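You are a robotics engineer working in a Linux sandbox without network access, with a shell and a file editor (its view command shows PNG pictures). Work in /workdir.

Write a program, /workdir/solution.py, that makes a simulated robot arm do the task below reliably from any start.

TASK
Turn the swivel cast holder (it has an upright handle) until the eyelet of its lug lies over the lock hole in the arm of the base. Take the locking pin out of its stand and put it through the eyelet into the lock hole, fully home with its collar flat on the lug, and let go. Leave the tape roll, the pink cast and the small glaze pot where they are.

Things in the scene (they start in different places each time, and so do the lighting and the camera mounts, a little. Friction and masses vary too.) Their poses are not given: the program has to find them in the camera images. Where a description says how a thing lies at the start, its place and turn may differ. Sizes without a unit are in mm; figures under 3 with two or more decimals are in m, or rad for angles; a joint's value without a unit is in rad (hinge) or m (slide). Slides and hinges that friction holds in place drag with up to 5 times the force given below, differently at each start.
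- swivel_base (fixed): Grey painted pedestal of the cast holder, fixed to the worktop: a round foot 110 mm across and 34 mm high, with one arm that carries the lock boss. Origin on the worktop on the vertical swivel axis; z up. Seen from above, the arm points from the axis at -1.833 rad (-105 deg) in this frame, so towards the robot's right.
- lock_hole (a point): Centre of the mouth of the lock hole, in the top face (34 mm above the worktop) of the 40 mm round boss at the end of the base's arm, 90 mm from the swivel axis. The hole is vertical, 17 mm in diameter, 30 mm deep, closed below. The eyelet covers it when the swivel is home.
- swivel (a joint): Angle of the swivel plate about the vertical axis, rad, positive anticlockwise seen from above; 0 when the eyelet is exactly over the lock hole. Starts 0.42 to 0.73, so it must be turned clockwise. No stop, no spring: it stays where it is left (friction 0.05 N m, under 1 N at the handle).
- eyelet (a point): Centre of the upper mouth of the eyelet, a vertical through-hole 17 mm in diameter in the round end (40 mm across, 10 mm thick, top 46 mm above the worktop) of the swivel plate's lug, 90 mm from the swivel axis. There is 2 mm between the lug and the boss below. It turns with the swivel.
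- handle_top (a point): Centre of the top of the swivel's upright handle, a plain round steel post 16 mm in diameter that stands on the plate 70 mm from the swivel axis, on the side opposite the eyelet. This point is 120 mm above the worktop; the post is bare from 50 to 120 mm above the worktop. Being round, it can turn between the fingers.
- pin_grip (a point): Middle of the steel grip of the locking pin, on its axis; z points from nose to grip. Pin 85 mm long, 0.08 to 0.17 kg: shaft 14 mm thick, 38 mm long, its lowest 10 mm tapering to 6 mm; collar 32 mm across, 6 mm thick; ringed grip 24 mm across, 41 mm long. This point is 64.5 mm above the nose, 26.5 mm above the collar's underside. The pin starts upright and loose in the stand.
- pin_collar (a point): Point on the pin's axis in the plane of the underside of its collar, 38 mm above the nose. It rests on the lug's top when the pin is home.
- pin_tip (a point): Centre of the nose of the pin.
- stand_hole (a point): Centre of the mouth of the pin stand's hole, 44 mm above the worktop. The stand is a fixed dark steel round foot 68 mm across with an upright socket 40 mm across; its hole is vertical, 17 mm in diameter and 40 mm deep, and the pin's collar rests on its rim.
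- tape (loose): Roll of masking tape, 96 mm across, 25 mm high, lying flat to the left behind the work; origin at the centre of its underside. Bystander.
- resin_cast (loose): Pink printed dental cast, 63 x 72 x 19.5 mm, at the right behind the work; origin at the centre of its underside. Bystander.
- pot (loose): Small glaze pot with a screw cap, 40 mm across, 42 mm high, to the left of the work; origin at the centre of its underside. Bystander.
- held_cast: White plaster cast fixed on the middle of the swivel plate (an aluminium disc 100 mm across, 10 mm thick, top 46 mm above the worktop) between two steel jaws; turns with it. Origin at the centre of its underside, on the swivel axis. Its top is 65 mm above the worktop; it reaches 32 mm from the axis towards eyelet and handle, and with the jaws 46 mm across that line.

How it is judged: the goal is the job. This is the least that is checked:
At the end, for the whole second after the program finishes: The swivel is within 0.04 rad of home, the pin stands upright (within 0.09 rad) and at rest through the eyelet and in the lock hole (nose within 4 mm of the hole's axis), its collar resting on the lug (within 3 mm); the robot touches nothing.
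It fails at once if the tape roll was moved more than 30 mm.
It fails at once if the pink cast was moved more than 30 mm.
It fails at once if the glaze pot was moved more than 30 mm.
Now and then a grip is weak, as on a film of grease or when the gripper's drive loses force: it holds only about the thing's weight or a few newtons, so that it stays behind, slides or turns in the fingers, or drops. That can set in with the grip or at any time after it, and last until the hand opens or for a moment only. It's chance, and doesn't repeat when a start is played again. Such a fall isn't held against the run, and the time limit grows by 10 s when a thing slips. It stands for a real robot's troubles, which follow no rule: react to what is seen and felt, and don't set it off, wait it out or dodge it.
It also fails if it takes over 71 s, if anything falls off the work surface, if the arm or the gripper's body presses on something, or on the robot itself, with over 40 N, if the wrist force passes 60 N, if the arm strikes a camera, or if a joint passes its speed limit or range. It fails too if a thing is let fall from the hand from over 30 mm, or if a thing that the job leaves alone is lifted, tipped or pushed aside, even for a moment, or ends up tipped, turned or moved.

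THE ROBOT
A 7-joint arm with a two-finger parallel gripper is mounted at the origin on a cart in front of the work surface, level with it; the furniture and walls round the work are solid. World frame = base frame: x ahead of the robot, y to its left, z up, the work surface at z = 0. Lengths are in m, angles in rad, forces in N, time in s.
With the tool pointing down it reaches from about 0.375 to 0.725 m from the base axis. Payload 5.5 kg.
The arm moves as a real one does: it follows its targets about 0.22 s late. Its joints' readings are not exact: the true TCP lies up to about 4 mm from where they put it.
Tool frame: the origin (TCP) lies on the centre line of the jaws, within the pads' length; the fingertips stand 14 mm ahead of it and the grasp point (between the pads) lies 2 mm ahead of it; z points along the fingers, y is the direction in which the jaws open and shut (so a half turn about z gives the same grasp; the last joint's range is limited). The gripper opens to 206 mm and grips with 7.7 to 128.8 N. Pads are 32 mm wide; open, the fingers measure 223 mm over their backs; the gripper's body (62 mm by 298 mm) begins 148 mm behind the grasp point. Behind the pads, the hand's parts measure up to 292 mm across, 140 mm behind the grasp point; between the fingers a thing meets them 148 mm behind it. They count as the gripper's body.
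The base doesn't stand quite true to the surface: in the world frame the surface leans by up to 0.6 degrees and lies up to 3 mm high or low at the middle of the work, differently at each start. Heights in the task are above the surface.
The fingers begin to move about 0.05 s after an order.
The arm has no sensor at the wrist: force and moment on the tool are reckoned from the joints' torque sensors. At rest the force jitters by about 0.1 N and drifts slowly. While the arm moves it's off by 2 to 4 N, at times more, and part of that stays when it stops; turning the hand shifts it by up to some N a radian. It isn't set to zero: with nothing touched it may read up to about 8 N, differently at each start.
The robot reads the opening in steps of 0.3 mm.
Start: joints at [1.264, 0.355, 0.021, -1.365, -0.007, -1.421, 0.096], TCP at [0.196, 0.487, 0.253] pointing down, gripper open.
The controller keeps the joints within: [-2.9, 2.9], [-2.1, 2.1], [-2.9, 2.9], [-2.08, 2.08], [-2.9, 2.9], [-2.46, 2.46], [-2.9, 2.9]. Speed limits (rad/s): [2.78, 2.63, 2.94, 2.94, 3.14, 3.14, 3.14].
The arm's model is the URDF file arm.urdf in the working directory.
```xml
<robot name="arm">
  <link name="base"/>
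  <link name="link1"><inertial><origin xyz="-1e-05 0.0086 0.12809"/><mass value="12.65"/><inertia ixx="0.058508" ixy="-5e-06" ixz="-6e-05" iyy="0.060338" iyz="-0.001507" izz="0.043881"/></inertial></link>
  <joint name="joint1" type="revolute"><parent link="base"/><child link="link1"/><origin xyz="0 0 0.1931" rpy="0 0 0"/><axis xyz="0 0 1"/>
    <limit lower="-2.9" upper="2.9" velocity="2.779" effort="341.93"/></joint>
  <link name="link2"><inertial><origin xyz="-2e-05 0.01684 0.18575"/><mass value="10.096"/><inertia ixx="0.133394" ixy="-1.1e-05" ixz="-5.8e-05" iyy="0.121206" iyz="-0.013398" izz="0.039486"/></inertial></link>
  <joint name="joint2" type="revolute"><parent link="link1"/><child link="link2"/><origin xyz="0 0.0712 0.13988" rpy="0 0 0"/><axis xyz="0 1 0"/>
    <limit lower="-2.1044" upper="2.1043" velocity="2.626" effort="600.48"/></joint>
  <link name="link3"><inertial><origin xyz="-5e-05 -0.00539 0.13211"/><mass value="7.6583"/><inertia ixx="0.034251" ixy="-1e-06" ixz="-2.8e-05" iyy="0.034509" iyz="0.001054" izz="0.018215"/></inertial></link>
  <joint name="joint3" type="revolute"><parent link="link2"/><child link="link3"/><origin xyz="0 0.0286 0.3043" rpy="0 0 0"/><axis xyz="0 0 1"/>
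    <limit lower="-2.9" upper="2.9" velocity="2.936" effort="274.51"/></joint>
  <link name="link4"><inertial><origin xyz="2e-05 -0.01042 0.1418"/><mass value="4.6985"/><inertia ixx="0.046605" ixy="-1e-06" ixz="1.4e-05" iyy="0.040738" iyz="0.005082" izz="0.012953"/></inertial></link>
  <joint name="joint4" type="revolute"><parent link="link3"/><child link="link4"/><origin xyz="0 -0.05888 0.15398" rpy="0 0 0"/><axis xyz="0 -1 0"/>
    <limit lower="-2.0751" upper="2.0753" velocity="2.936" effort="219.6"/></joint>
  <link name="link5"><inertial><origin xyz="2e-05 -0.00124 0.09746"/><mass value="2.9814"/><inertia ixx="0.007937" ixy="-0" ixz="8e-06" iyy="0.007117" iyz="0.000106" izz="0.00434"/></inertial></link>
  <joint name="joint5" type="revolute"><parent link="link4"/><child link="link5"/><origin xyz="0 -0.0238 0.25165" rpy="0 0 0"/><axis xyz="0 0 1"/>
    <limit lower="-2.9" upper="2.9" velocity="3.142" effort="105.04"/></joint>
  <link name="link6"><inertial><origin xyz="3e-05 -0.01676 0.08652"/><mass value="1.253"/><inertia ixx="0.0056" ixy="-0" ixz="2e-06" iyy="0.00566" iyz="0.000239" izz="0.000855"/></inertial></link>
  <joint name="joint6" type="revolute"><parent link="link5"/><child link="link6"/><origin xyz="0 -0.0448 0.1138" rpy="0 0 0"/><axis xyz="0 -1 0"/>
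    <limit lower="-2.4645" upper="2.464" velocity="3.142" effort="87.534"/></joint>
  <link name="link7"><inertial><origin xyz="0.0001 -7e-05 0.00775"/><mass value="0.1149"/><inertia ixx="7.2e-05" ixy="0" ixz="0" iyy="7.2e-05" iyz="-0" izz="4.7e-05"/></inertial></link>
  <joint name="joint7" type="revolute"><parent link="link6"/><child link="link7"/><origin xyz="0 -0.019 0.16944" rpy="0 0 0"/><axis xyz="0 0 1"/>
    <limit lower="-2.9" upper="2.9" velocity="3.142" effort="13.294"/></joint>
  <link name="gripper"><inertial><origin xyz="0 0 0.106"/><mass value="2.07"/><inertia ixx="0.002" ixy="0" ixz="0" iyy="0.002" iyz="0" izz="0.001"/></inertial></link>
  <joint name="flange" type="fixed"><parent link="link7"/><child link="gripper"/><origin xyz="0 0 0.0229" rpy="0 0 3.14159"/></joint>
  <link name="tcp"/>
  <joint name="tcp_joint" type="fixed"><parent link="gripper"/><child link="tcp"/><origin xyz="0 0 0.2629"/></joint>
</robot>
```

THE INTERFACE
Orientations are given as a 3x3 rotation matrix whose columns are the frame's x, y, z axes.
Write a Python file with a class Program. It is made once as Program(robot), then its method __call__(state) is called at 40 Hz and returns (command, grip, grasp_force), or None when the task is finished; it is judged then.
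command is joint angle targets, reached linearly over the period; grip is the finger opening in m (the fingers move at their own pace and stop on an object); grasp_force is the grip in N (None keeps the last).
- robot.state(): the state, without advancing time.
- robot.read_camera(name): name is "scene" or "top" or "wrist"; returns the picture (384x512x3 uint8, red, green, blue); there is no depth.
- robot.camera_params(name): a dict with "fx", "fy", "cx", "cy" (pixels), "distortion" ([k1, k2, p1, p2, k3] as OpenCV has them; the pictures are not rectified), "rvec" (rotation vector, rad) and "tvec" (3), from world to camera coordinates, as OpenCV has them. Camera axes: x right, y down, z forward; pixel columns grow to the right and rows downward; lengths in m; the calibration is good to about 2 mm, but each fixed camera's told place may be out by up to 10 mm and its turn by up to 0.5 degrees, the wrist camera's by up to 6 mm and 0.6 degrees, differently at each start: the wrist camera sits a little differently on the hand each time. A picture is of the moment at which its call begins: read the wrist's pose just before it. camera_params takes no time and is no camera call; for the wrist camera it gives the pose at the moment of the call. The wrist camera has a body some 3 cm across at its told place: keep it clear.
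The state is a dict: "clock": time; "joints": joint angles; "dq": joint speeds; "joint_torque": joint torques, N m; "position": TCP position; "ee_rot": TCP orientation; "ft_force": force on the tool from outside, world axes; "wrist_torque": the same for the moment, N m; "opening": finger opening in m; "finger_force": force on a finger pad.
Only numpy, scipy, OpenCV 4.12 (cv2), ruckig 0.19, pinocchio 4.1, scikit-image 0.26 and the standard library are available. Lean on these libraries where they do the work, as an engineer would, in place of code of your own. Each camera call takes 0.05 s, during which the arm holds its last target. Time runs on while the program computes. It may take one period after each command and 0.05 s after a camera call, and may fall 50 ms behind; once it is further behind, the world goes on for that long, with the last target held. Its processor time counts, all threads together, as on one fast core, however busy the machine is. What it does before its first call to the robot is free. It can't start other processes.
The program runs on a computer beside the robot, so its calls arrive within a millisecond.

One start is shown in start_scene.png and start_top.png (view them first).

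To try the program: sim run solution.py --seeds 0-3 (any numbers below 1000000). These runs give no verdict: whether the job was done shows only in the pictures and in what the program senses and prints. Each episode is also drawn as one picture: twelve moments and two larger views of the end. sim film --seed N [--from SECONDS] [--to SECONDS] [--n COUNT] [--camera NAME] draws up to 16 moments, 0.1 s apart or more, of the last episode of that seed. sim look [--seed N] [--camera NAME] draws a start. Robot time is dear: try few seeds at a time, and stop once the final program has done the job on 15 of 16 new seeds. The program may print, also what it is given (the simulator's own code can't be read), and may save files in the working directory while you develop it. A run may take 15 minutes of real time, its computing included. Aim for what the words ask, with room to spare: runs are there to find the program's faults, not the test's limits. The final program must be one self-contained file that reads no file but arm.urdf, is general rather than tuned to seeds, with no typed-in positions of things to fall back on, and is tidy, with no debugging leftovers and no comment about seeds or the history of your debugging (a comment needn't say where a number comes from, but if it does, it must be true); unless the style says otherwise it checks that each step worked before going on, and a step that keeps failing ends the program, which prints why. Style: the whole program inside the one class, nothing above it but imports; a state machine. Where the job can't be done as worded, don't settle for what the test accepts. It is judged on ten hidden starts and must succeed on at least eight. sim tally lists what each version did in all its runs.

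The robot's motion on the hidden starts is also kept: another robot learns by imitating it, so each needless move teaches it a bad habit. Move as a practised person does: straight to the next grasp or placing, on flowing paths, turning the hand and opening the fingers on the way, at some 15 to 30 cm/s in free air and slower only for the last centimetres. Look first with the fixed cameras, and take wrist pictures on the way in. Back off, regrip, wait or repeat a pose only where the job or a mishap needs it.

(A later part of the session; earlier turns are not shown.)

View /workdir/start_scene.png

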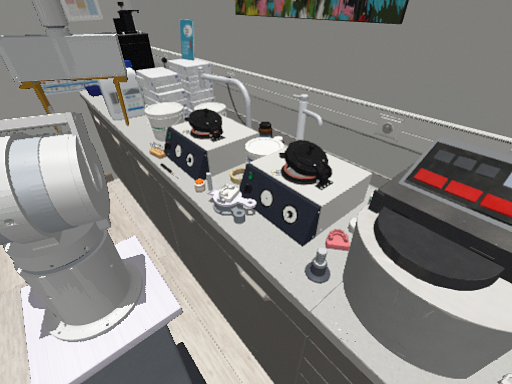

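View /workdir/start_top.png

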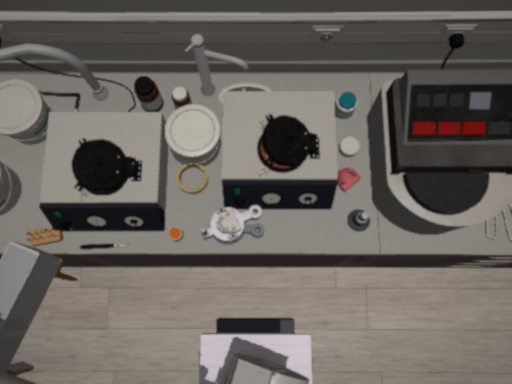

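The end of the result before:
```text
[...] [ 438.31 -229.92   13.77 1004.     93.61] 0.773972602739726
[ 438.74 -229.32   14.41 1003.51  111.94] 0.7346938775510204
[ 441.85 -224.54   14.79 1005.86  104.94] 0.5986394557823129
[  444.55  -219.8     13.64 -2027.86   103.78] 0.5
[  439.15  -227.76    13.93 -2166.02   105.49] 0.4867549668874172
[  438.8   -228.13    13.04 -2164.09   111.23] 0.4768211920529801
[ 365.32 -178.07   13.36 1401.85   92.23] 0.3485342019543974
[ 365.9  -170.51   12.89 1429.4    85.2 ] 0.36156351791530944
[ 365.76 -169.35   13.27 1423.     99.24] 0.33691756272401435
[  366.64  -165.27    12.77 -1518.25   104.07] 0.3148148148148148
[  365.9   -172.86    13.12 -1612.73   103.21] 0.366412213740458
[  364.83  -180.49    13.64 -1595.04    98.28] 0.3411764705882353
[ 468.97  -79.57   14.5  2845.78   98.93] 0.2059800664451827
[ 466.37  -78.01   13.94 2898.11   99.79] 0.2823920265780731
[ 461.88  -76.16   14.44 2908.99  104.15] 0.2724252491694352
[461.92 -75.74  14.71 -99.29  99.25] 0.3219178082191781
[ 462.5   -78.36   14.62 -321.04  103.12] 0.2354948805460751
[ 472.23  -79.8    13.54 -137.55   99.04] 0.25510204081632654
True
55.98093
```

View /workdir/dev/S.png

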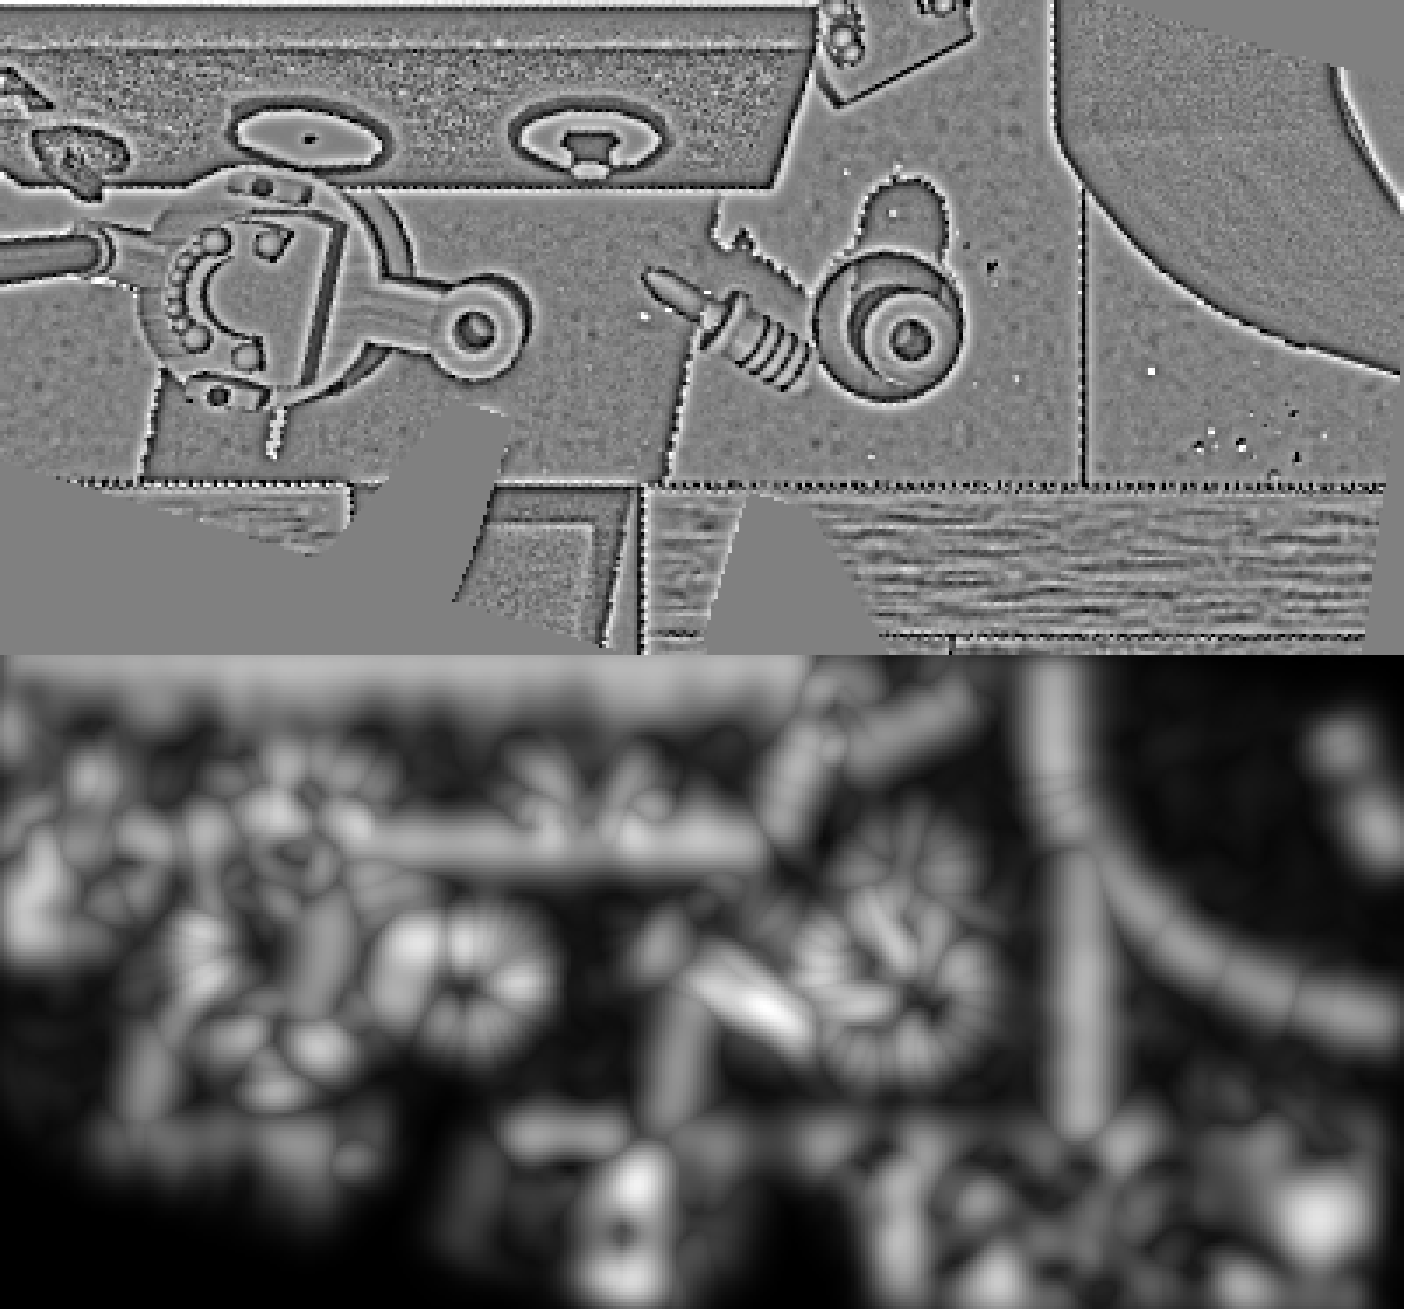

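```bash
cd /workdir && cat -n solution.py
```

```bash
cd /workdir && cat dev/mk.py dev/drop.py dev/t3.py dev/sum.py dev/show.py; ls dev dev/logs; sim tally
```

```text
     1	from collections import deque
     2	from types import SimpleNamespace
     3	
     4	import cv2
     5	import numpy as np
     6	import pinocchio as pin
     7	import ruckig
     8	
     9	
    10	class Program:
    11	    """Turns the swivel home and locks it with the pin.
    12	
    13	    A state machine: each state is a generator that yields once per control period and returns the
    14	    name of the next state. A hand pose is (x, y, z, yaw, pitch), with pitch 0 pointing down.
    15	    """
    16	
    17	    PERIOD, LAG = 0.025, 0.22
    18	    TRIES = 6
    19	
    20	    # Parts in their own frames. Solids are upright cylinders (x, radius, bottom, top);
    21	    # rims are the circles that show as edges (x, radius, height).
    22	    BASE = SimpleNamespace(
    23	        solids=((0.09, 0.020, 0.0, 0.034),),
    24	        rims=((0.09, 0.020, 0.0), (0.09, 0.020, 0.034), (0.09, 0.0085, 0.034)))
    25	    PLATE = SimpleNamespace(
    26	        solids=((0.0, 0.050, 0.036, 0.046), (0.09, 0.020, 0.036, 0.046), (-0.07, 0.008, 0.050, 0.1185)),
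    27	        rims=((0.0, 0.050, 0.036), (0.0, 0.050, 0.046), (0.09, 0.020, 0.036), (0.09, 0.020, 0.046),
    28	              (0.09, 0.0085, 0.046), (-0.07, 0.0072, 0.120)))
    29	    STAND = SimpleNamespace(
    30	        solids=((0.0, 0.034, 0.0, 0.006), (0.0, 0.020, 0.006, 0.044)),
    31	        rims=((0.0, 0.034, 0.0), (0.0, 0.034, 0.006), (0.0, 0.020, 0.006), (0.0, 0.020, 0.044)))
    32	    PIN = SimpleNamespace(      # origin at the underside of the collar
    33	        solids=((0.0, 0.007, -0.028, 0.0), (0.0, 0.016, 0.0, 0.006), (0.0, 0.012, 0.006, 0.043)),
    34	        rims=((0.0, 0.003, -0.038), (0.0, 0.016, 0.0), (0.0, 0.016, 0.006), (0.0, 0.0109, 0.047)))
    35	    RINGED_PIN = SimpleNamespace(       # the pin seen from the side
    36	        solids=PIN.solids, rims=PIN.rims + tuple((0.0, 0.012, 0.015 + 0.008 * i) for i in range(4)))
    37	    LOCK_RADIUS, HANDLE_RADIUS, LUG_TOP, STAND_TOP = 0.09, 0.07, 0.046, 0.044
    38	    SHAFT, GRIP_MIDDLE = 0.038, 0.0265      # below and above the underside of the collar
    39	
    40	    HANDLE_GRASP = 0.108    # TCP above the worktop
    41	    HANDLE_SQUEEZE = 9.0    # a jammed swivel prises the fingers open long before any force limit
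    42	    PIN_SQUEEZE = 18.0      # the pin slides in the fingers before the wrist's force limit is reached
    43	    # These angles keep the hand's long body clear of the machines beside and behind the work.
    44	    HANDLE_YAW = 0.25       # from the direction of the lug
    45	    STAND_YAW, LOCK_YAW, LEAN = -1.22, -0.6, 0.1
    46	
    47	    def __init__(self, robot):
    48	        cv2.setNumThreads(1)
    49	        self.robot = robot
    50	        self.model = pin.buildModelFromUrdf("arm.urdf")
    51	        self.data = self.model.createData()
    52	        self.tcp = self.model.getFrameId("tcp")
    53	        self.states = {state.__name__: state for state in (
    54	            self.survey, self.reach_handle, self.grasp_handle, self.turn_swivel, self.reach_pin, self.grasp_pin,
    55	            self.lift_pin, self.carry_pin, self.insert_pin, self.check_pin, self.return_pin,
    56	            self.find_pin, self.grasp_fallen_pin, self.raise_fallen_pin)}
    57	        self.visits = dict.fromkeys(self.states, 0)
    58	        self.trouble, self.jams, self.pin_lost = "", 0, False
    59	        self.running = self.survey()
    60	
    61	        self.now = robot.state()
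    62	        self.joints = self.now["joints"].copy()
    63	        rotation = self.now["ee_rot"]
    64	        self.goal = np.r_[self.now["position"], np.arctan2(rotation[1, 0], rotation[0, 0]), 0.0]
    65	        self.strokes, self.lift_forces = [], deque(maxlen=30)
    66	        self.opening, self.squeeze = self.now["opening"], 15.0
    67	
    68	        self.mount = self.belief(np.zeros(6), [0.003] * 3 + [0.005] * 3)
    69	        self.swivel = None      # axis x, y, z, direction of the base's arm, direction of the lug
    70	        self.stand = None       # axis x, y, z, the pin's offset x, y in the hole
    71	        self.held = None        # middle of the pin's grip x, y, z in the tool frame, its tilt in the jaws
    72	        self.fallen = None      # middle of the lying pin's grip x, y, z, direction and rise of its nose
    73	
    74	    def __call__(self, state):
    75	        self.now = state
    76	        self.lift_forces.append(state["ft_force"][2])
    77	        while True:
    78	            try:
    79	                next(self.running)
    80	                break
    81	            except StopIteration as finished:
    82	                name = finished.value
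    83	            if name is None:
    84	                return None
    85	            self.visits[name] += 1
    86	            if self.visits[name] > self.TRIES:
    87	                return self.give_up(f"{name} keeps failing: {self.trouble}")
    88	            self.running = self.states[name]()
    89	        self.follow_strokes()
    90	        return self.joints, self.opening, self.squeeze
    91	
    92	    def finish(self):
    93	        print("Done: the swivel is home and locked.")
    94	
    95	    def give_up(self, reason):
    96	        print("Stopped:", reason)
    97	
    98	    def retry(self, name, trouble):
    99	        self.trouble = trouble
   100	        print(f"{self.now['clock']:.1f} s: {trouble}; going to {name}")
   101	        return name
   102	
   103	    # ---------------------------------------------------------------- states
   104	
   105	    def survey(self):
   106	        """Find the swivel and the stand roughly with the top camera."""
   107	        self.calibrate_mount(self.picture("wrist"))
   108	        view = self.picture("top")
   109	        reach = self.grid(np.array([0.55, 0.0, 0.0]), (0.25, 0.55), 0.0025)
   110	        swivel = self.search_swivel(view, reach, (-2.2, -1.45), (0.38, 0.78))
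   111	        stand = self.search_stand(view, reach)
   112	        yield
   113	        if swivel is None or stand is None:
   114	            return self.retry("survey", "the top camera does not show both the swivel and the stand")
   115	        self.swivel = self.belief(swivel, [0.012, 0.012, 0.003, 0.05, 0.07])
   116	        self.stand = self.belief(stand, [0.012, 0.012, 0.004, 0.0005, 0.0005])
   117	        return "reach_handle"
   118	
   119	    def reach_handle(self):
   120	        """Swing over the handle, measuring the swivel on the way in, and grasp it."""
   121	        self.opening = 0.07
   122	        self.move(self.handle_pose(0.10))
   123	        yield from self.until(0.9)
   124	        self.calibrate_mount(self.picture("wrist"))
   125	        if not (yield from self.descend(self.handle_pose, self.find_swivel, self.see_swivel)):
   126	            return self.give_up("the wrist camera does not show the swivel where the top camera did")
   127	        return "grasp_handle"
   128	
   129	    def grasp_handle(self):
   130	        if (yield from self.grasp(0.016, self.HANDLE_SQUEEZE)):
   131	            return "turn_swivel"
   132	        yield from self.let_go()
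   133	        self.loosen(self.swivel, [0.004, 0.004, 0, 0, 0.07])
   134	        return self.retry("reach_handle", "the handle is not between the fingers")
   135	
   136	    def turn_swivel(self):
   137	        """Lead the handle round the axis until the eyelet is over the lock hole."""
   138	        def prised():
   139	            return self.now["opening"] > 0.019
   140	
   141	        arm, lug = self.swivel.mean[3:]
   142	        start, origin = self.handle_pose(lug=lug), self.now["position"]
   143	        self.stroke(lambda s: self.handle_pose(lug=lug + s * (arm - lug)) - start,
   144	                    abs(arm - lug) * self.HANDLE_RADIUS, speed=0.08)
   145	        yield from self.until(0.0, prised)
   146	        yield from self.wait(self.LAG + 0.05, prised)
   147	        stuck = prised()
   148	        self.jams += stuck and self.now["finger_force"] > 0.7 * self.HANDLE_SQUEEZE
   149	        spoke = self.swivel.mean[:3] - (start[:3] + self.now["position"] - origin)
   150	        self.swivel.mean[4] = np.arctan2(spoke[1], spoke[0])
   151	        self.loosen(self.swivel, [0, 0, 0, 0, 0.04])
   152	        if stuck:
   153	            self.halt(sideways=True)
   154	            self.opening = 0.045
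   155	            yield from self.wait(0.3)
   156	        if not (yield from self.keep_looking(self.find_swivel)):
   157	            yield from self.let_go()
   158	            return self.retry("reach_handle", "the swivel is not seen after the turn")
   159	        if stuck:
   160	            trouble = f"the swivel sticks {self.swivel_angle():.2f} rad from home"
   161	            if self.jams == 2:
   162	                yield from self.let_go()
   163	                yield from self.arrive()
   164	                return self.give_up(f"{trouble} against a sound grip: something blocks it, and it is not forced")
   165	            self.move(self.handle_pose(), speed=0.05)
   166	            return self.retry("grasp_handle", trouble)
   167	        if abs(self.swivel_angle()) > 0.02:
   168	            return self.retry("turn_swivel", f"the swivel is {self.swivel_angle():.3f} rad from home")
   169	        yield from self.let_go()
   170	        return "find_pin" if self.pin_lost else "reach_pin"
   171	
   172	    def reach_pin(self):
   173	        """Pass over to the stand and come down round the pin, measuring it on the way in."""
   174	        self.opening = 0.065
   175	        self.move(self.stand_pose(0.085))
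   176	        yield from self.until(0.3)
   177	        self.see_stand(self.picture("wrist"))
   178	        if not (yield from self.descend(self.stand_pose, self.see_stand, self.see_stand)):
   179	            return self.retry("find_pin", "the wrist camera does not show the pin in its stand")
   180	        return "grasp_pin"
   181	
   182	    def grasp_pin(self):
   183	        if not (yield from self.grasp(0.024, self.PIN_SQUEEZE)):
   184	            yield from self.let_go()
   185	            return self.retry("find_pin", "the pin is not between the fingers")
   186	        self.take_hold(self.stand_parts(self.stand.mean)[1][0])
   187	        return "lift_pin"
   188	
   189	    def lift_pin(self):
   190	        """Draw the pin out of the stand, feeling and looking whether it comes along."""
   191	        start = self.now["position"][2]
   192	        self.move(self.goal + [0, 0, self.SHAFT + 0.022, 0, 0], speed=0.12)
   193	        yield from self.until(0.0, lambda: self.grip_weak() or self.now["position"][2] > start + 0.02)
   194	        if self.grip_weak() or self.see_slip(self.picture("wrist")):
   195	            self.halt()
   196	            return self.retry("return_pin", "the pin slips as it is lifted")
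   197	        return "carry_pin"
   198	
   199	    def carry_pin(self):
   200	        """Bring the nose over the eyelet, keeping an eye on the pin and on the swivel."""
   201	        def over_eyelet():
   202	            return self.hole_pose(self.lock_point(), self.lock_yaw(), self.SHAFT + 0.018)
   203	
   204	        self.move(over_eyelet())
   205	        for seconds_left in (0.3, 0.05):
   206	            while self.time_left() > seconds_left and self.holding():
   207	                if self.grip_weak():
   208	                    self.squeeze = 4 * self.PIN_SQUEEZE
   209	                yield
   210	            if not self.holding():
   211	                return self.retry("find_pin", "the pin has dropped")
   212	            view = self.picture("wrist")
   213	            if self.see_slip(view):
   214	                print(f"{self.now['clock']:.1f} s: the pin has slid in the fingers")
   215	                self.move(over_eyelet())
   216	            self.see_swivel(view)
   217	            yield
   218	        self.squeeze = self.PIN_SQUEEZE
   219	        return "insert_pin"
   220	
   221	    def insert_pin(self):
   222	        gap = yield from self.seat(self.lock_point(), self.lock_yaw())
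   223	        if gap is None:
   224	            return self.retry("find_pin", "the pin has slipped out of the fingers")
   225	        if gap > 0.008:
   226	            self.move(self.hole_pose(self.lock_point(), self.lock_yaw(), self.SHAFT + 0.018), speed=0.12)
   227	            yield from self.arrive()
   228	            self.loosen(self.swivel, [0.002, 0.002, 0.001, 0, 0.02])
   229	            return self.retry("carry_pin", f"the pin stops {1000 * gap:.0f} mm short of home")
   230	        yield from self.let_go()
   231	        return "check_pin"
   232	
   233	    def check_pin(self):
   234	        yield from self.arrive(0.01)
   235	        if (yield from self.keep_looking(lambda view: self.see_standing(view, self.lock_point()))):
   236	            return self.finish()
   237	        return self.retry("find_pin", "the pin is not seen in the lock")
   238	
   239	    def return_pin(self):
   240	        """Stand a badly held pin back in its stand, to take a fresh grip."""
   241	        yield from self.arrive(0.003)
   242	        if self.holding():
   243	            self.see_slip(self.picture("wrist"))
   244	            gap = yield from self.seat(self.stand_point(), self.STAND_YAW)
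   245	            if gap is not None and gap > 0.02:
   246	                return self.give_up("the pin does not go back into its stand")
   247	        self.held, self.opening = None, 0.05
   248	        yield from self.wait(0.25)
   249	        self.loosen(self.stand, [0, 0, 0, 0.001, 0.001])
   250	        if not (yield from self.keep_looking(self.see_stand)):
   251	            return self.retry("find_pin", "the pin is not back in its stand")
   252	        self.move(self.stand_pose(), speed=0.12)
   253	        return "grasp_pin"
   254	
   255	    def find_pin(self):
   256	        """Look down on the work after a mishap, and take the job up from where things are."""
   257	        self.held, self.opening, self.pin_lost = None, 0.06, True
   258	        self.halt()
   259	        yield from self.wait(0.15)
   260	        self.move(np.r_[self.goal[:2], 0.2, self.goal[3:]], speed=0.2)
   261	        yield from self.until(0.3)
   262	        if self.goal[4] > 0.5:
   263	            self.move(np.r_[self.goal[:4], 0.0], speed=0.13)
   264	            yield from self.until(0.3)
   265	        between = (self.lock_point() + self.stand_point()) / 2
   266	        self.move(np.r_[between[0] - 0.02, between[1] + 0.03, 0.23, -0.3, 0.0])
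   267	        yield from self.arrive()
   268	        self.loosen(self.swivel, [0.002, 0.002, 0.001, 0, 0.08])
   269	        if self.find_swivel(self.picture("wrist")) and abs(self.swivel_angle()) > 0.04:
   270	            return self.retry("reach_handle", "the swivel has been knocked from home")
   271	        for _ in range(4):
   272	            view = self.picture("wrist")
   273	            if self.see_standing(view, self.lock_point()):
< truncated lines 274-643 >
... np.arange(0, np.pi, np.pi / 16)
   644	        scores = np.array([np.hypot(*(
   645	            cv2.filter2D(detail, -1, cv2.getGaborKernel((41, 41), 1.4 * spacing, np.pi / 2 - axis, spacing, 1.8, phase),
   646	                         borderType=cv2.BORDER_CONSTANT) for phase in (0, np.pi / 2))) for axis in axes])
   647	        self.dbg=(detail,scores.max(0))
   648	        best, guesses = scores.max(0), []
   649	        for _ in range(3):
   650	            row, column = np.unravel_index(best.argmax(), best.shape)
   651	            place, axis = grid.corner + [row * grid.step, column * grid.step, height], axes[scores[:, row, column].argmax()]
   652	            guesses += [np.r_[place, nose, rise] for nose in (axis, axis - np.pi)]
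   653	            cv2.circle(best, (int(column), int(row)), int(3 * spacing), 0, -1)
   654	        return guesses
   655	
   656	    # ---------------------------------------------------------------- fine measurement
   657	
   658	    @staticmethod
   659	    def belief(mean, spread):
   660	        return SimpleNamespace(mean=np.array(mean, float), cov=np.diag(np.square(spread)))
   661	
   662	    @staticmethod
   663	    def loosen(belief, spread):
   664	        belief.cov = belief.cov + np.diag(np.square(spread))
   665	
   666	    def swivel_parts(self, p):
   667	        return (self.frame(p[:3], p[3]), self.BASE), (self.frame(p[:3], p[4]), self.PLATE)
   668	
   669	    def stand_parts(self, p):
   670	        return (self.frame(p[:3]), self.STAND), (self.frame(p[:3] + [p[3], p[4], self.STAND_TOP]), self.PIN)
   671	
   672	    def held_parts(self, p, hand):
   673	        middle = hand * pin.SE3(self.attitude(0, -p[3]), p[:3].copy())
   674	        return ((middle * self.frame([0, 0, -self.GRIP_MIDDLE]), self.PIN if p[3] > -0.8 else self.RINGED_PIN),)
   675	
   676	    def fallen_parts(self, p):
   677	        middle = pin.SE3(pin.rpy.rpyToMatrix(0.0, -np.pi / 2 - p[4], p[3]), p[:3].copy())
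   678	        return ((middle * self.frame([0, 0, -self.GRIP_MIDDLE]), self.RINGED_PIN),)
   679	
   680	    def see_swivel(self, view):
   681	        self.loosen(self.swivel, [0.0006, 0.0006, 0.0004, 0.001, 0.003])
   682	        cover = self.held_parts(self.held.mean, view.hand) if self.held else ()
   683	        return self.fit_parts(view, self.swivel, self.swivel_parts, cover)
   684	
   685	    def find_swivel(self, view):
   686	        """Search the wrist picture for the swivel over all angles that are still in doubt, then measure it."""
   687	        arm, turn = self.swivel.mean[3], self.swivel_angle()
   688	        arm_doubt, turn_doubt = 0.03 + 3 * np.sqrt(np.diag(self.swivel.cov)[3:])
   689	        found = self.search_swivel(view, self.grid(self.swivel.mean[:3], (0.13, 0.14), 0.002),
   690	                                   (arm - arm_doubt, arm + arm_doubt), (turn - turn_doubt, turn + turn_doubt))
   691	        if found is None:
   692	            return False
   693	        if arm_doubt > 0.09:
   694	            self.swivel = self.belief(found, [0.002, 0.002, 0.003, 0.025, 0.025])
   695	        self.swivel.mean[4] = found[4]
   696	        return self.see_swivel(view)
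   697	
   698	    def see_stand(self, view):
   699	        self.loosen(self.stand, [0.0006, 0.0006, 0.0004, 0.0002, 0.0002])
   700	        return self.fit_parts(view, self.stand, self.stand_parts)
   701	
   702	    def see_held(self, view, belief):
   703	        return self.fit_parts(view, belief, lambda p: self.held_parts(p, view.hand))
   704	
   705	    def see_slip(self, view):
   706	        """Measure the pin in the fingers; true if it has slid along its axis since the last look."""
   707	        self.loosen(self.held, [0.0002, 0.0, 0.0002, 0.015])
   708	        axis = np.r_[self.attitude(0, -self.held.mean[3])[:, 2], 0.0]
   709	        slid = SimpleNamespace(mean=self.held.mean, cov=self.held.cov + 0.013 ** 2 * np.outer(axis, axis))
   710	        self.loosen(slid, [0.0003, 0.0, 0.0, 0.03])
   711	        better = self.see_held(view, slid) > self.see_held(view, self.held) + 0.1
   712	        if better and abs(axis @ (slid.mean - self.held.mean)) > 0.005:
   713	            self.held = slid
   714	            return True
   715	        return False
   716	
   717	    def see_standing(self, view, mouth):
   718	        """True if the pin stands upright with its collar on the mouth of this hole."""
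   719	        collar = self.belief(mouth, [0.002, 0.002, 0.003])
   720	        found = self.fit_parts(view, collar, lambda p: ((self.frame(p), self.PIN),))
   721	        return found > 0.68 and np.linalg.norm(collar.mean - mouth) < 0.007
   722	
   723	    def see_fallen(self, view):
   724	        self.loosen(self.fallen, [0.001, 0.001, 0.0005, 0.03, 0.01])
   725	        return self.fit_parts(view, self.fallen, self.fallen_parts) > 0.55
   726	
   727	    def find_fallen(self, view, grid):
   728	        """Measure the lying pin at the search's best few places and keep the one that fits best."""
   729	        guesses = [self.belief(guess + np.r_[shift * self.heading(guess[3]), 0, 0], [0.002, 0.002, 0.002, 0.1, 0.03])
   730	                   for guess in self.search_fallen(view, grid) for shift in (-0.006, 0.0, 0.006)]
   731	        fits = [self.fit_parts(view, guess, self.fallen_parts) for guess in guesses]
   732	        self.fallen = guesses[np.argmax(fits)]
   733	        return max(fits) > 0.55
   734	
   735	    def calibrate_mount(self, view):
   736	        """Correct the wrist camera's place on the hand from the outline of the ochre fingers."""
   737	        inner, outer, taper = view.opening / 2 + 0.0029, view.opening / 2 + 0.0084, 0.046
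   738	        corners = np.array([[0.016, inner, -0.05], [0.016, inner, 0.014], [0.016, outer, 0.014],
   739	                            [0.016, outer + taper * 0.064, -0.05]])
   740	        points, tangents = [], []
   741	        for outline in (corners[::-1], corners * [1, -1, 1]):
   742	            for a, b, count in zip(outline, outline[1:], (24, 8, 24)):
   743	                points.append(a + np.outer(np.linspace(0.2, 0.8, count) if count < 24 else np.linspace(0.05, 0.95, count), b - a))
   744	                tangents.append(np.tile((b - a) / np.linalg.norm(b - a), (count, 1)))
   745	        red, blue = view.image[..., 0].astype(np.float32), view.image[..., 2].astype(np.float32)
   746	        ochre = 150 * (red - blue) / (red + blue + 10)
   747	        frames = lambda p: [view.camera * (view.told * self.nudge(p)).inverse() * view.hand]
   748	        return self.fit_edges(view, ochre[..., None], self.mount, frames, [np.vstack(points)], [np.vstack(tangents)],
   749	                              signed=True)
   750	
   751	    @staticmethod
   752	    def outline(shape, eye):
   753	        """Points and tangents of a part's rims and side lines, as seen from the eye."""
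   754	        points, tangents = [], []
   755	        for x, radius, height in shape.rims:
   756	            angle = np.linspace(0, 2 * np.pi, int(24 + 1500 * radius), endpoint=False)
   757	            ring = np.c_[np.cos(angle), np.sin(angle), 0 * angle]
   758	            points.append(radius * ring + [x, 0, height])
   759	            tangents.append(np.cross([0, 0, 1.0], ring))
   760	        for x, radius, bottom, top in shape.solids:
   761	            distance = np.hypot(eye[0] - x, eye[1])
   762	            if distance > radius:
   763	                count = int((top - bottom) * distance / np.linalg.norm(eye) / 0.0015)
   764	                heights = np.outer(np.linspace(bottom, top, count + 2)[1:-1], [0, 0, 1])
   765	                for side in (-1, 1):
   766	                    angle = np.arctan2(eye[1], eye[0] - x) + side * np.arccos(radius / distance)
   767	                    points.append(heights + [x + radius * np.cos(angle), radius * np.sin(angle), 0])
   768	                    tangents.append(np.tile([0, 0, 1.0], (count, 1)))
   769	        return np.vstack(points), np.vstack(tangents)
   770	
   771	    def hidden(self, view, points, parts):
   772	        """Which points lie behind one of the parts, behind the hand or outside the picture."""
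   773	        pixels = self.project(view, points)
   774	        hidden = ((pixels < 4) | (pixels > np.array(view.image.shape[1::-1]) - 5)).any(1)
   775	
   776	        def rays(frame):
   777	            start = self.apply(frame.inverse(), points)
   778	            return start, frame.actInv(view.camera.translation) - start + 1e-9
   779	
   780	        for frame, shape in parts:
   781	            start, ray = rays(frame)
   782	            for x, radius, bottom, top in shape.solids:
   783	                ends = (np.array([[bottom + 1e-4], [top - 1e-4]]) - start[:, 2]) / ray[:, 2]
   784	                first, last = np.maximum(ends.min(0), 0), ends.max(0)
   785	                side = start[:, :2] - [x, 0]
   786	                nearest = np.clip(-(side * ray[:, :2]).sum(1) / (ray[:, :2] ** 2).sum(1), first, last)
   787	                miss = np.linalg.norm(side + nearest[:, None] * ray[:, :2], axis=1)
   788	                hidden |= (first < last) & (miss < radius - 2e-5)
   789	        if view.hand is not None:
   790	            start, ray = rays(view.hand)
   791	            inner, outer = view.opening / 2 - 0.0005, view.opening / 2 + 0.015
   792	            for box in (((-0.018, inner, -0.15), (0.018, outer, 0.015)), ((-0.018, -outer, -0.15), (0.018, -inner, 0.015)),
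   793	                        ((-0.035, -0.15, -0.2), (0.035, 0.15, -0.135))):
   794	                ends = (np.array(box)[:, None] - start) / ray
   795	                hidden |= np.maximum(ends.min(0).max(1), 0) < ends.max(0).min(1)
   796	        return hidden
   797	
   798	    def fit_parts(self, view, belief, parts_at, cover=()):
   799	        parts = parts_at(belief.mean)
   800	        points, tangents = [], []
   801	        for frame, shape in parts:
   802	            outline, along = self.outline(shape, frame.actInv(view.camera.translation))
   803	            shown = ~self.hidden(view, self.apply(frame, outline), parts + cover)
   804	            points.append(outline[shown])
   805	            tangents.append(along[shown])
   806	        return self.fit_edges(view, view.image, belief, lambda p: [frame for frame, _ in parts_at(p)], points, tangents)
   807	
   808	    def fit_edges(self, view, image, belief, frames_at, points, tangents, signed=False):
   809	        """Update a belief from the edges in an image, as an iterated Kalman filter does.
   810	
   811	        frames_at(parameters) gives one frame for each set of outline points and tangents.
   812	        Returns the share of the outline that was found, or 0 (and no update) if that is too small.
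   813	        """
   814	        def pixels_at(p, step=0.0):
   815	            return self.project(view, np.vstack([self.apply(frame, a + step * b)
   816	                                                 for frame, a, b in zip(frames_at(p), points, tangents)]))
   817	
   818	        def linearise(p):
   819	            pixels = pixels_at(p)
   820	            along = pixels_at(p, 1e-4) - pixels
   821	            motion = np.stack([pixels_at(p + step) - pixels for step in 1e-5 * np.eye(len(p))], -1) / 1e-5
   822	            return pixels, along[:, ::-1] * [1, -1] / np.linalg.norm(along, axis=1, keepdims=True), motion
   823	
   824	        def edges(places, normals):
   825	            """Contrast and strength (0 to 1) of the edges along the outline at places[point, candidate]."""
   826	            places, normals = places.astype(np.float32), normals.astype(np.float32)
   827	            u, v = (np.atleast_3d(cv2.remap(slope, places, None, cv2.INTER_LINEAR)) for slope in slopes)
   828	            across = u * normals[:, 0, None, None] + v * normals[:, 1, None, None]
   829	            power = np.square(np.maximum(across, 0) if signed else across) @ average
   830	            aligned = power / ((u * u + v * v) @ average + 1e-6)
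   831	            contrast = np.sqrt(power)
   832	            faint = 0.015 * (cv2.remap(brightness, places, None, cv2.INTER_NEAREST) + np.float32(12))
   833	            return contrast, aligned ** 2 * contrast / (contrast + faint)
   834	
   835	        if sum(map(len, points)) < 30:
   836	            return 0.0
   837	        slopes = [cv2.Sobel(image, cv2.CV_32F, *order, scale=1 / 8) for order in ((1, 0), (0, 1))]
   838	        average = np.full(image.shape[2], 1 / image.shape[2], np.float32)
   839	        brightness = cv2.blur(cv2.cvtColor(view.image, cv2.COLOR_RGB2GRAY), (7, 7))
   840	
   841	        # Start from the best place on a grid along the two directions that are most in doubt in the image.
   842	        pixels, normals, motion = linearise(belief.mean)
   843	        root = np.linalg.cholesky(belief.cov)
   844	        _, doubt, directions = np.linalg.svd(np.vstack(motion @ root) / np.sqrt(len(pixels)), full_matrices=False)
   845	        axes = [np.linspace(-2.5, 2.5, 2 * int(min(3 * d + 1, 15)) + 1) * min(1, 10 / d) for d in doubt[:2]]
   846	        grid = np.stack(np.meshgrid(*axes), -1).reshape(-1, 2)
   847	        changes = grid @ directions[:2] @ root.T
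   848	        few = slice(None, None, max(len(pixels) // 90, 1))
   849	        strength = edges(pixels[few, None] + (motion[few] @ changes.T).swapaxes(1, 2), normals[few])[1]
   850	        change = changes[(strength.mean(0) - 0.005 * (grid ** 2).sum(1)).argmax()]
   851	
   852	        prior = np.linalg.inv(belief.cov)
   853	        for window in (3.0, 2.0, 1.5, 1.5):
   854	            pixels, normals, motion = linearise(belief.mean + change)
   855	            jacobian = np.einsum("ni,nik->nk", normals, motion)
   856	            steps = np.arange(-window - 0.25, window + 0.3, 0.25)
   857	            contrast, strength = edges(pixels[:, None] + steps[:, None] * normals[:, None], normals)
   858	            peaks = (contrast[:, 1:-1] >= contrast[:, :-2]) & (contrast[:, 1:-1] > contrast[:, 2:])
   859	            merit = peaks * strength[:, 1:-1]
   860	            best = (merit * np.exp(-0.5 * (steps[1:-1] / window) ** 2)).argmax(1)
   861	            quality, misfit = merit[np.arange(len(best)), best], steps[1:-1][best]
   862	            gaps = misfit + jacobian @ change
   863	            for _ in range(3):
   864	                weights = quality / (1 + (misfit / (0.4 * window)) ** 2) / 1.5 ** 2
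   865	                information = prior + (jacobian.T * weights) @ jacobian
   866	                change = np.linalg.solve(information, jacobian.T @ (weights * gaps))
   867	                misfit = gaps - jacobian @ change
   868	        support = np.mean((quality > 0.3) & (abs(misfit) < 1.0))
   869	        if support < 0.42:
   870	            return 0.0
   871	        belief.mean, belief.cov = belief.mean + change, np.linalg.inv(information)
   872	        return support
```

```text
"""Builds dev/run.py: the solution plus logging."""
import sys
s=open('solution.py').read().replace('class Program:','class Base:').replace('Program.','Base.')
if 'self.report(' not in s:
    k="        support = np.mean("; i=s.index('\n',s.index(k))+1
    s=s[:i]+"        self.report(view, belief, belief.mean + change, pixels, quality, misfit, support)\n"+s[i:]
s+='''

import pickle, time, os
class Program(Base):
    def __init__(self, robot):
        self.L=dict(ticks=[],fits=[],pics=[]); self.last=None
        super().__init__(robot)
    def picture(self,name):
        v=super().picture(name); v.idx=len(self.L['pics'])
        self.L['pics'].append((name,self.now,dict(fx=v.matrix[0,0],fy=v.matrix[1,1],cx=v.matrix[0,2],cy=v.matrix[1,2],distortion=v.distortion,rvec=pin.log3(v.told.inverse().rotation),tvec=v.told.inverse().translation.copy()),v.image)); return v
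    def report(self,view,b,e,px,q,m,sup):
        n=[k for k in ('mount','swivel','stand','held','fallen') if getattr(self,k,None) is b]; n=n[0] if n else 'other'
        self.L['fits'].append((n,view.idx,self.running.__name__,e.copy(),px,q,m,sup))
    def __call__(self,st):
        self.now=st
        self.hook()
        r=super().__call__(st)
        if r is not None:
            r=self.tamper(r)
            self.L['ticks'].append((st,self.running.__name__,self.commanded(),r[1],r[2]))
        if r is None or (np.linalg.norm(st['ft_force'])>45 and not self.last):
            if not self.last: self.last='dev/logs/%03d.pkl'%len(os.listdir('dev/logs')); open(self.last,'w').close()
            pickle.dump(self.L,open(self.last,'wb'))
            if r is None: print('log',self.last)
        return r
    def hook(self): pass
    def tamper(self,r): return r
'''
for f in sys.argv[1:]: s+=open(f).read()
open('dev/run.py','w').write(s)
    def lift_pin(self):
        if getattr(self,'dropped',0): return (yield from super().lift_pin())
        self.dropped=1
        r=np.random.default_rng(int(self.stand.mean[0]*1e6))
        self.move(self.goal+[0,0,.06,0,0],.12); yield from self.until(.2)
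        a,b=self.stand_point(),self.lock_point()
        at=a+(b-a)*r.uniform(.35,.65); at[0]=min(at[0],.46); yaw=r.uniform(-1.2,1.2); pitch=r.choice([-.45,.25])
        print('drop at',at,yaw,pitch)
        self.move(np.r_[at[:2],.13,yaw,pitch]); yield from self.until(.2)
        self.move(np.r_[at[:2],.078,yaw,pitch],.1); yield from self.arrive()
        self.opening=.06; yield from self.wait(.4)
        return self.retry('find_pin','the pin has dropped')
import sys; sys.path.insert(0,'dev')
from meas import *
k=int(sys.argv[1]); L,p,view=load(k); v=view([f[1] for f in L['fits'] if f[2]=='find_pin'][-1])
g=p.grid(np.array([.45,-.2,0]),(.14,.3),.0015); t=time.time()
G=p.search_fallen(v,g); print(G,time.time()-t)
f=p.slope_field(v,g,.014); h=cv2.cvtColor(np.dstack([(np.angle(f)+np.pi)/2/np.pi*179,f.real*0+255,abs(f)*255]).astype(np.uint8),cv2.COLOR_HSV2BGR)
cv2.imwrite('dev/W.png',np.vstack([cv2.resize(v.image[:290,:,::-1],None,fx=3,fy=3,interpolation=cv2.INTER_CUBIC),cv2.resize(h[::-1,::-1],(1536,720),interpolation=0)]))
T=[]
import run
class D(run.Base):
    def report(s,view,b,e,px,q,m,sup): T.append(tile(view,px,q,m,'%.2f'%sup,400)); print(e*1000,sup)
q=D(p.robot); print(q.find_fallen(v,g)); sheet(T[:12],"dev/W.png",4)
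d,b=p.dbg; print(b.max()); cv2.imwrite('dev/S.png',cv2.resize(np.vstack([(d*60+128).clip(0,255)[::-1,::-1],(b/b.max()*255)[::-1,::-1]]).astype(np.uint8),None,fx=3.5,fy=3.5,interpolation=0))
import sys,pickle,numpy as np,cv2
np.set_printoptions(precision=1,suppress=True,linewidth=200)
T=[]
for k in map(int,sys.argv[1:]):
    L=pickle.load(open('dev/logs/%03d.pkl'%k,'rb')); tk=L['ticks']; F0=tk[0][0]['ft_force']; out=[]; i=0
    while i<len(tk):
        j=i
        while j<len(tk) and tk[j][1]==tk[i][1]: j+=1
        out.append('%s@%.1f F%.0f'%(tk[i][1],tk[i][0]['clock'],max(np.linalg.norm(t[0]['ft_force']-F0) for t in tk[i:j]))); i=j
    sw=[f for f in L['fits'] if f[0]=='swivel']; h=[f for f in L['fits'] if f[0]=='held']; lo=[f for f in L['fits'] if f[0]=='other' and len(f[3])==3]
    print(k,' '.join(out))
    e=sw[-1][3]; a=e[3:].mean(); lock=e[:3]+[.09*np.cos(a),.09*np.sin(a),.046]
    print('   angle',np.array([f[3][4]-f[3][3] for f in sw])*1000,'tilt',np.array([f[3][3] for f in h])*1000,'end',(lo[-1][3][:3]-lock)*1000 if lo else None,'minsup',{n:round(float(min(f[7] for f in L['fits'] if f[0]==n)),2) for n in set(f[0] for f in L['fits'])})
    im=[p for p in L['pics'] if p[0]=='wrist'][-1][3]
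    t=cv2.resize((255*(im[130:270,170:350,::-1]/255.)**.7).astype(np.uint8),None,fx=2.4,fy=2.4,interpolation=cv2.INTER_CUBIC); cv2.putText(t,str(k),(3,20),0,.7,(255,0,255),2); T.append(t)
T+=[T[0]*0]*(-len(T)%4); cv2.imwrite('dev/S.png',np.vstack([np.hstack(T[i:i+4]) for i in range(0,len(T),4)]))
import sys,pickle,numpy as np
from types import SimpleNamespace as N
sys.path.insert(0,'dev')
from off import tile,sheet
np.set_printoptions(precision=1,suppress=True,linewidth=200)
L=pickle.load(open('dev/logs/%03d.pkl'%int(sys.argv[1]),'rb')); tiles=[]
for n,i,state,e,px,q,m,sup in L['fits']:
    t=L['pics'][i][1]['clock']; print('%.2f'%t,state,n,e*1000,'sup %.2f n %d'%(sup,len(q)),'tcp',L['pics'][i][1]['position']*1000)
    if n!='mount': tiles.append(tile(N(image=L['pics'][i][3]),px,q,m,'%.1f %s %.2f'%(t,n,sup),360))
sheet(tiles,'dev/W.png',5)
if len(sys.argv)>2:
    a,b,k=map(float,sys.argv[2:5])
    for st,name,c,o,f in L['ticks'][::int(k)]:
        if a<=st['clock']<=b: print('%.2f'%st['clock'],name,c*1000,(st['position']-c[:3])*1000,'F',st['ft_force'],'o %.1f ff %.1f'%(st['opening']*1000,st['finger_force']))
dev:
S.png
T.png
W.png
W1.png
W2.png
W3.png
W4.png
W5.png
coarse.py
drop.py
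explore.pkl
explore.py
fine.py
kin.py
lid.py
logs
looks
meas.py
mk.py
off.py
probe.py
probe_0.pkl
probe_1.pkl
probe_2.pkl
probe_3.pkl
probe_4.pkl
probe_5.pkl
replay.py
run.py
show.py
slowturn.py
stop_early.py
sum.py
t2.py
t3.py
test_search.py
tri.py
v.py
v1.py
v2.py

dev/logs:
000.pkl
001.pkl
002.pkl
003.pkl
004.pkl
005.pkl
006.pkl
007.pkl
008.pkl
009.pkl
010.pkl
011.pkl
012.pkl
013.pkl
014.pkl
015.pkl
016.pkl
017.pkl
018.pkl
019.pkl
020.pkl
021.pkl
version 1, dev/probe.py: 6 runs, on seeds 0-5; peak wrist force 0 N, highest fall 0 mm, largest shift of a thing to be left alone 0 mm
version 2, dev/explore.py: 1 runs, on seeds 3; peak wrist force 2 N, highest fall 0 mm, largest shift of a thing to be left alone 0 mm
version 3, dev/run.py: 1 runs, on seeds 3; peak wrist force 27 N, highest fall 0 mm, largest shift of a thing to be left alone 0 mm
version 4, dev/run.py: 5 runs, on seeds 2,106,111,123,133; peak wrist force 17 N, highest fall 0 mm, largest shift of a thing to be left alone 0 mm
version 5, dev/run.py: 8 runs, on seeds 200-207; peak wrist force 78 N, highest fall 0 mm, largest shift of a thing to be left alone 0 mm
version 6, dev/run.py: 1 runs, on seeds 200; peak wrist force 2 N, highest fall 0 mm, largest shift of a thing to be left alone 0 mm
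version 7, dev/run.py: 1 runs, on seeds 204; peak wrist force 44 N, highest fall 0 mm, largest shift of a thing to be left alone 0 mm
version 8, dev/run.py: 6 runs, on seeds 104,110,124,135,200,204; peak wrist force 26 N, highest fall 0 mm, largest shift of a thing to be left alone 0 mm
version 9, dev/run.py: 1 runs, on seeds 205; peak wrist force 17 N, highest fall 76 mm, largest shift of a thing to be left alone 0 mm
The program as it stands hasn't run.
```

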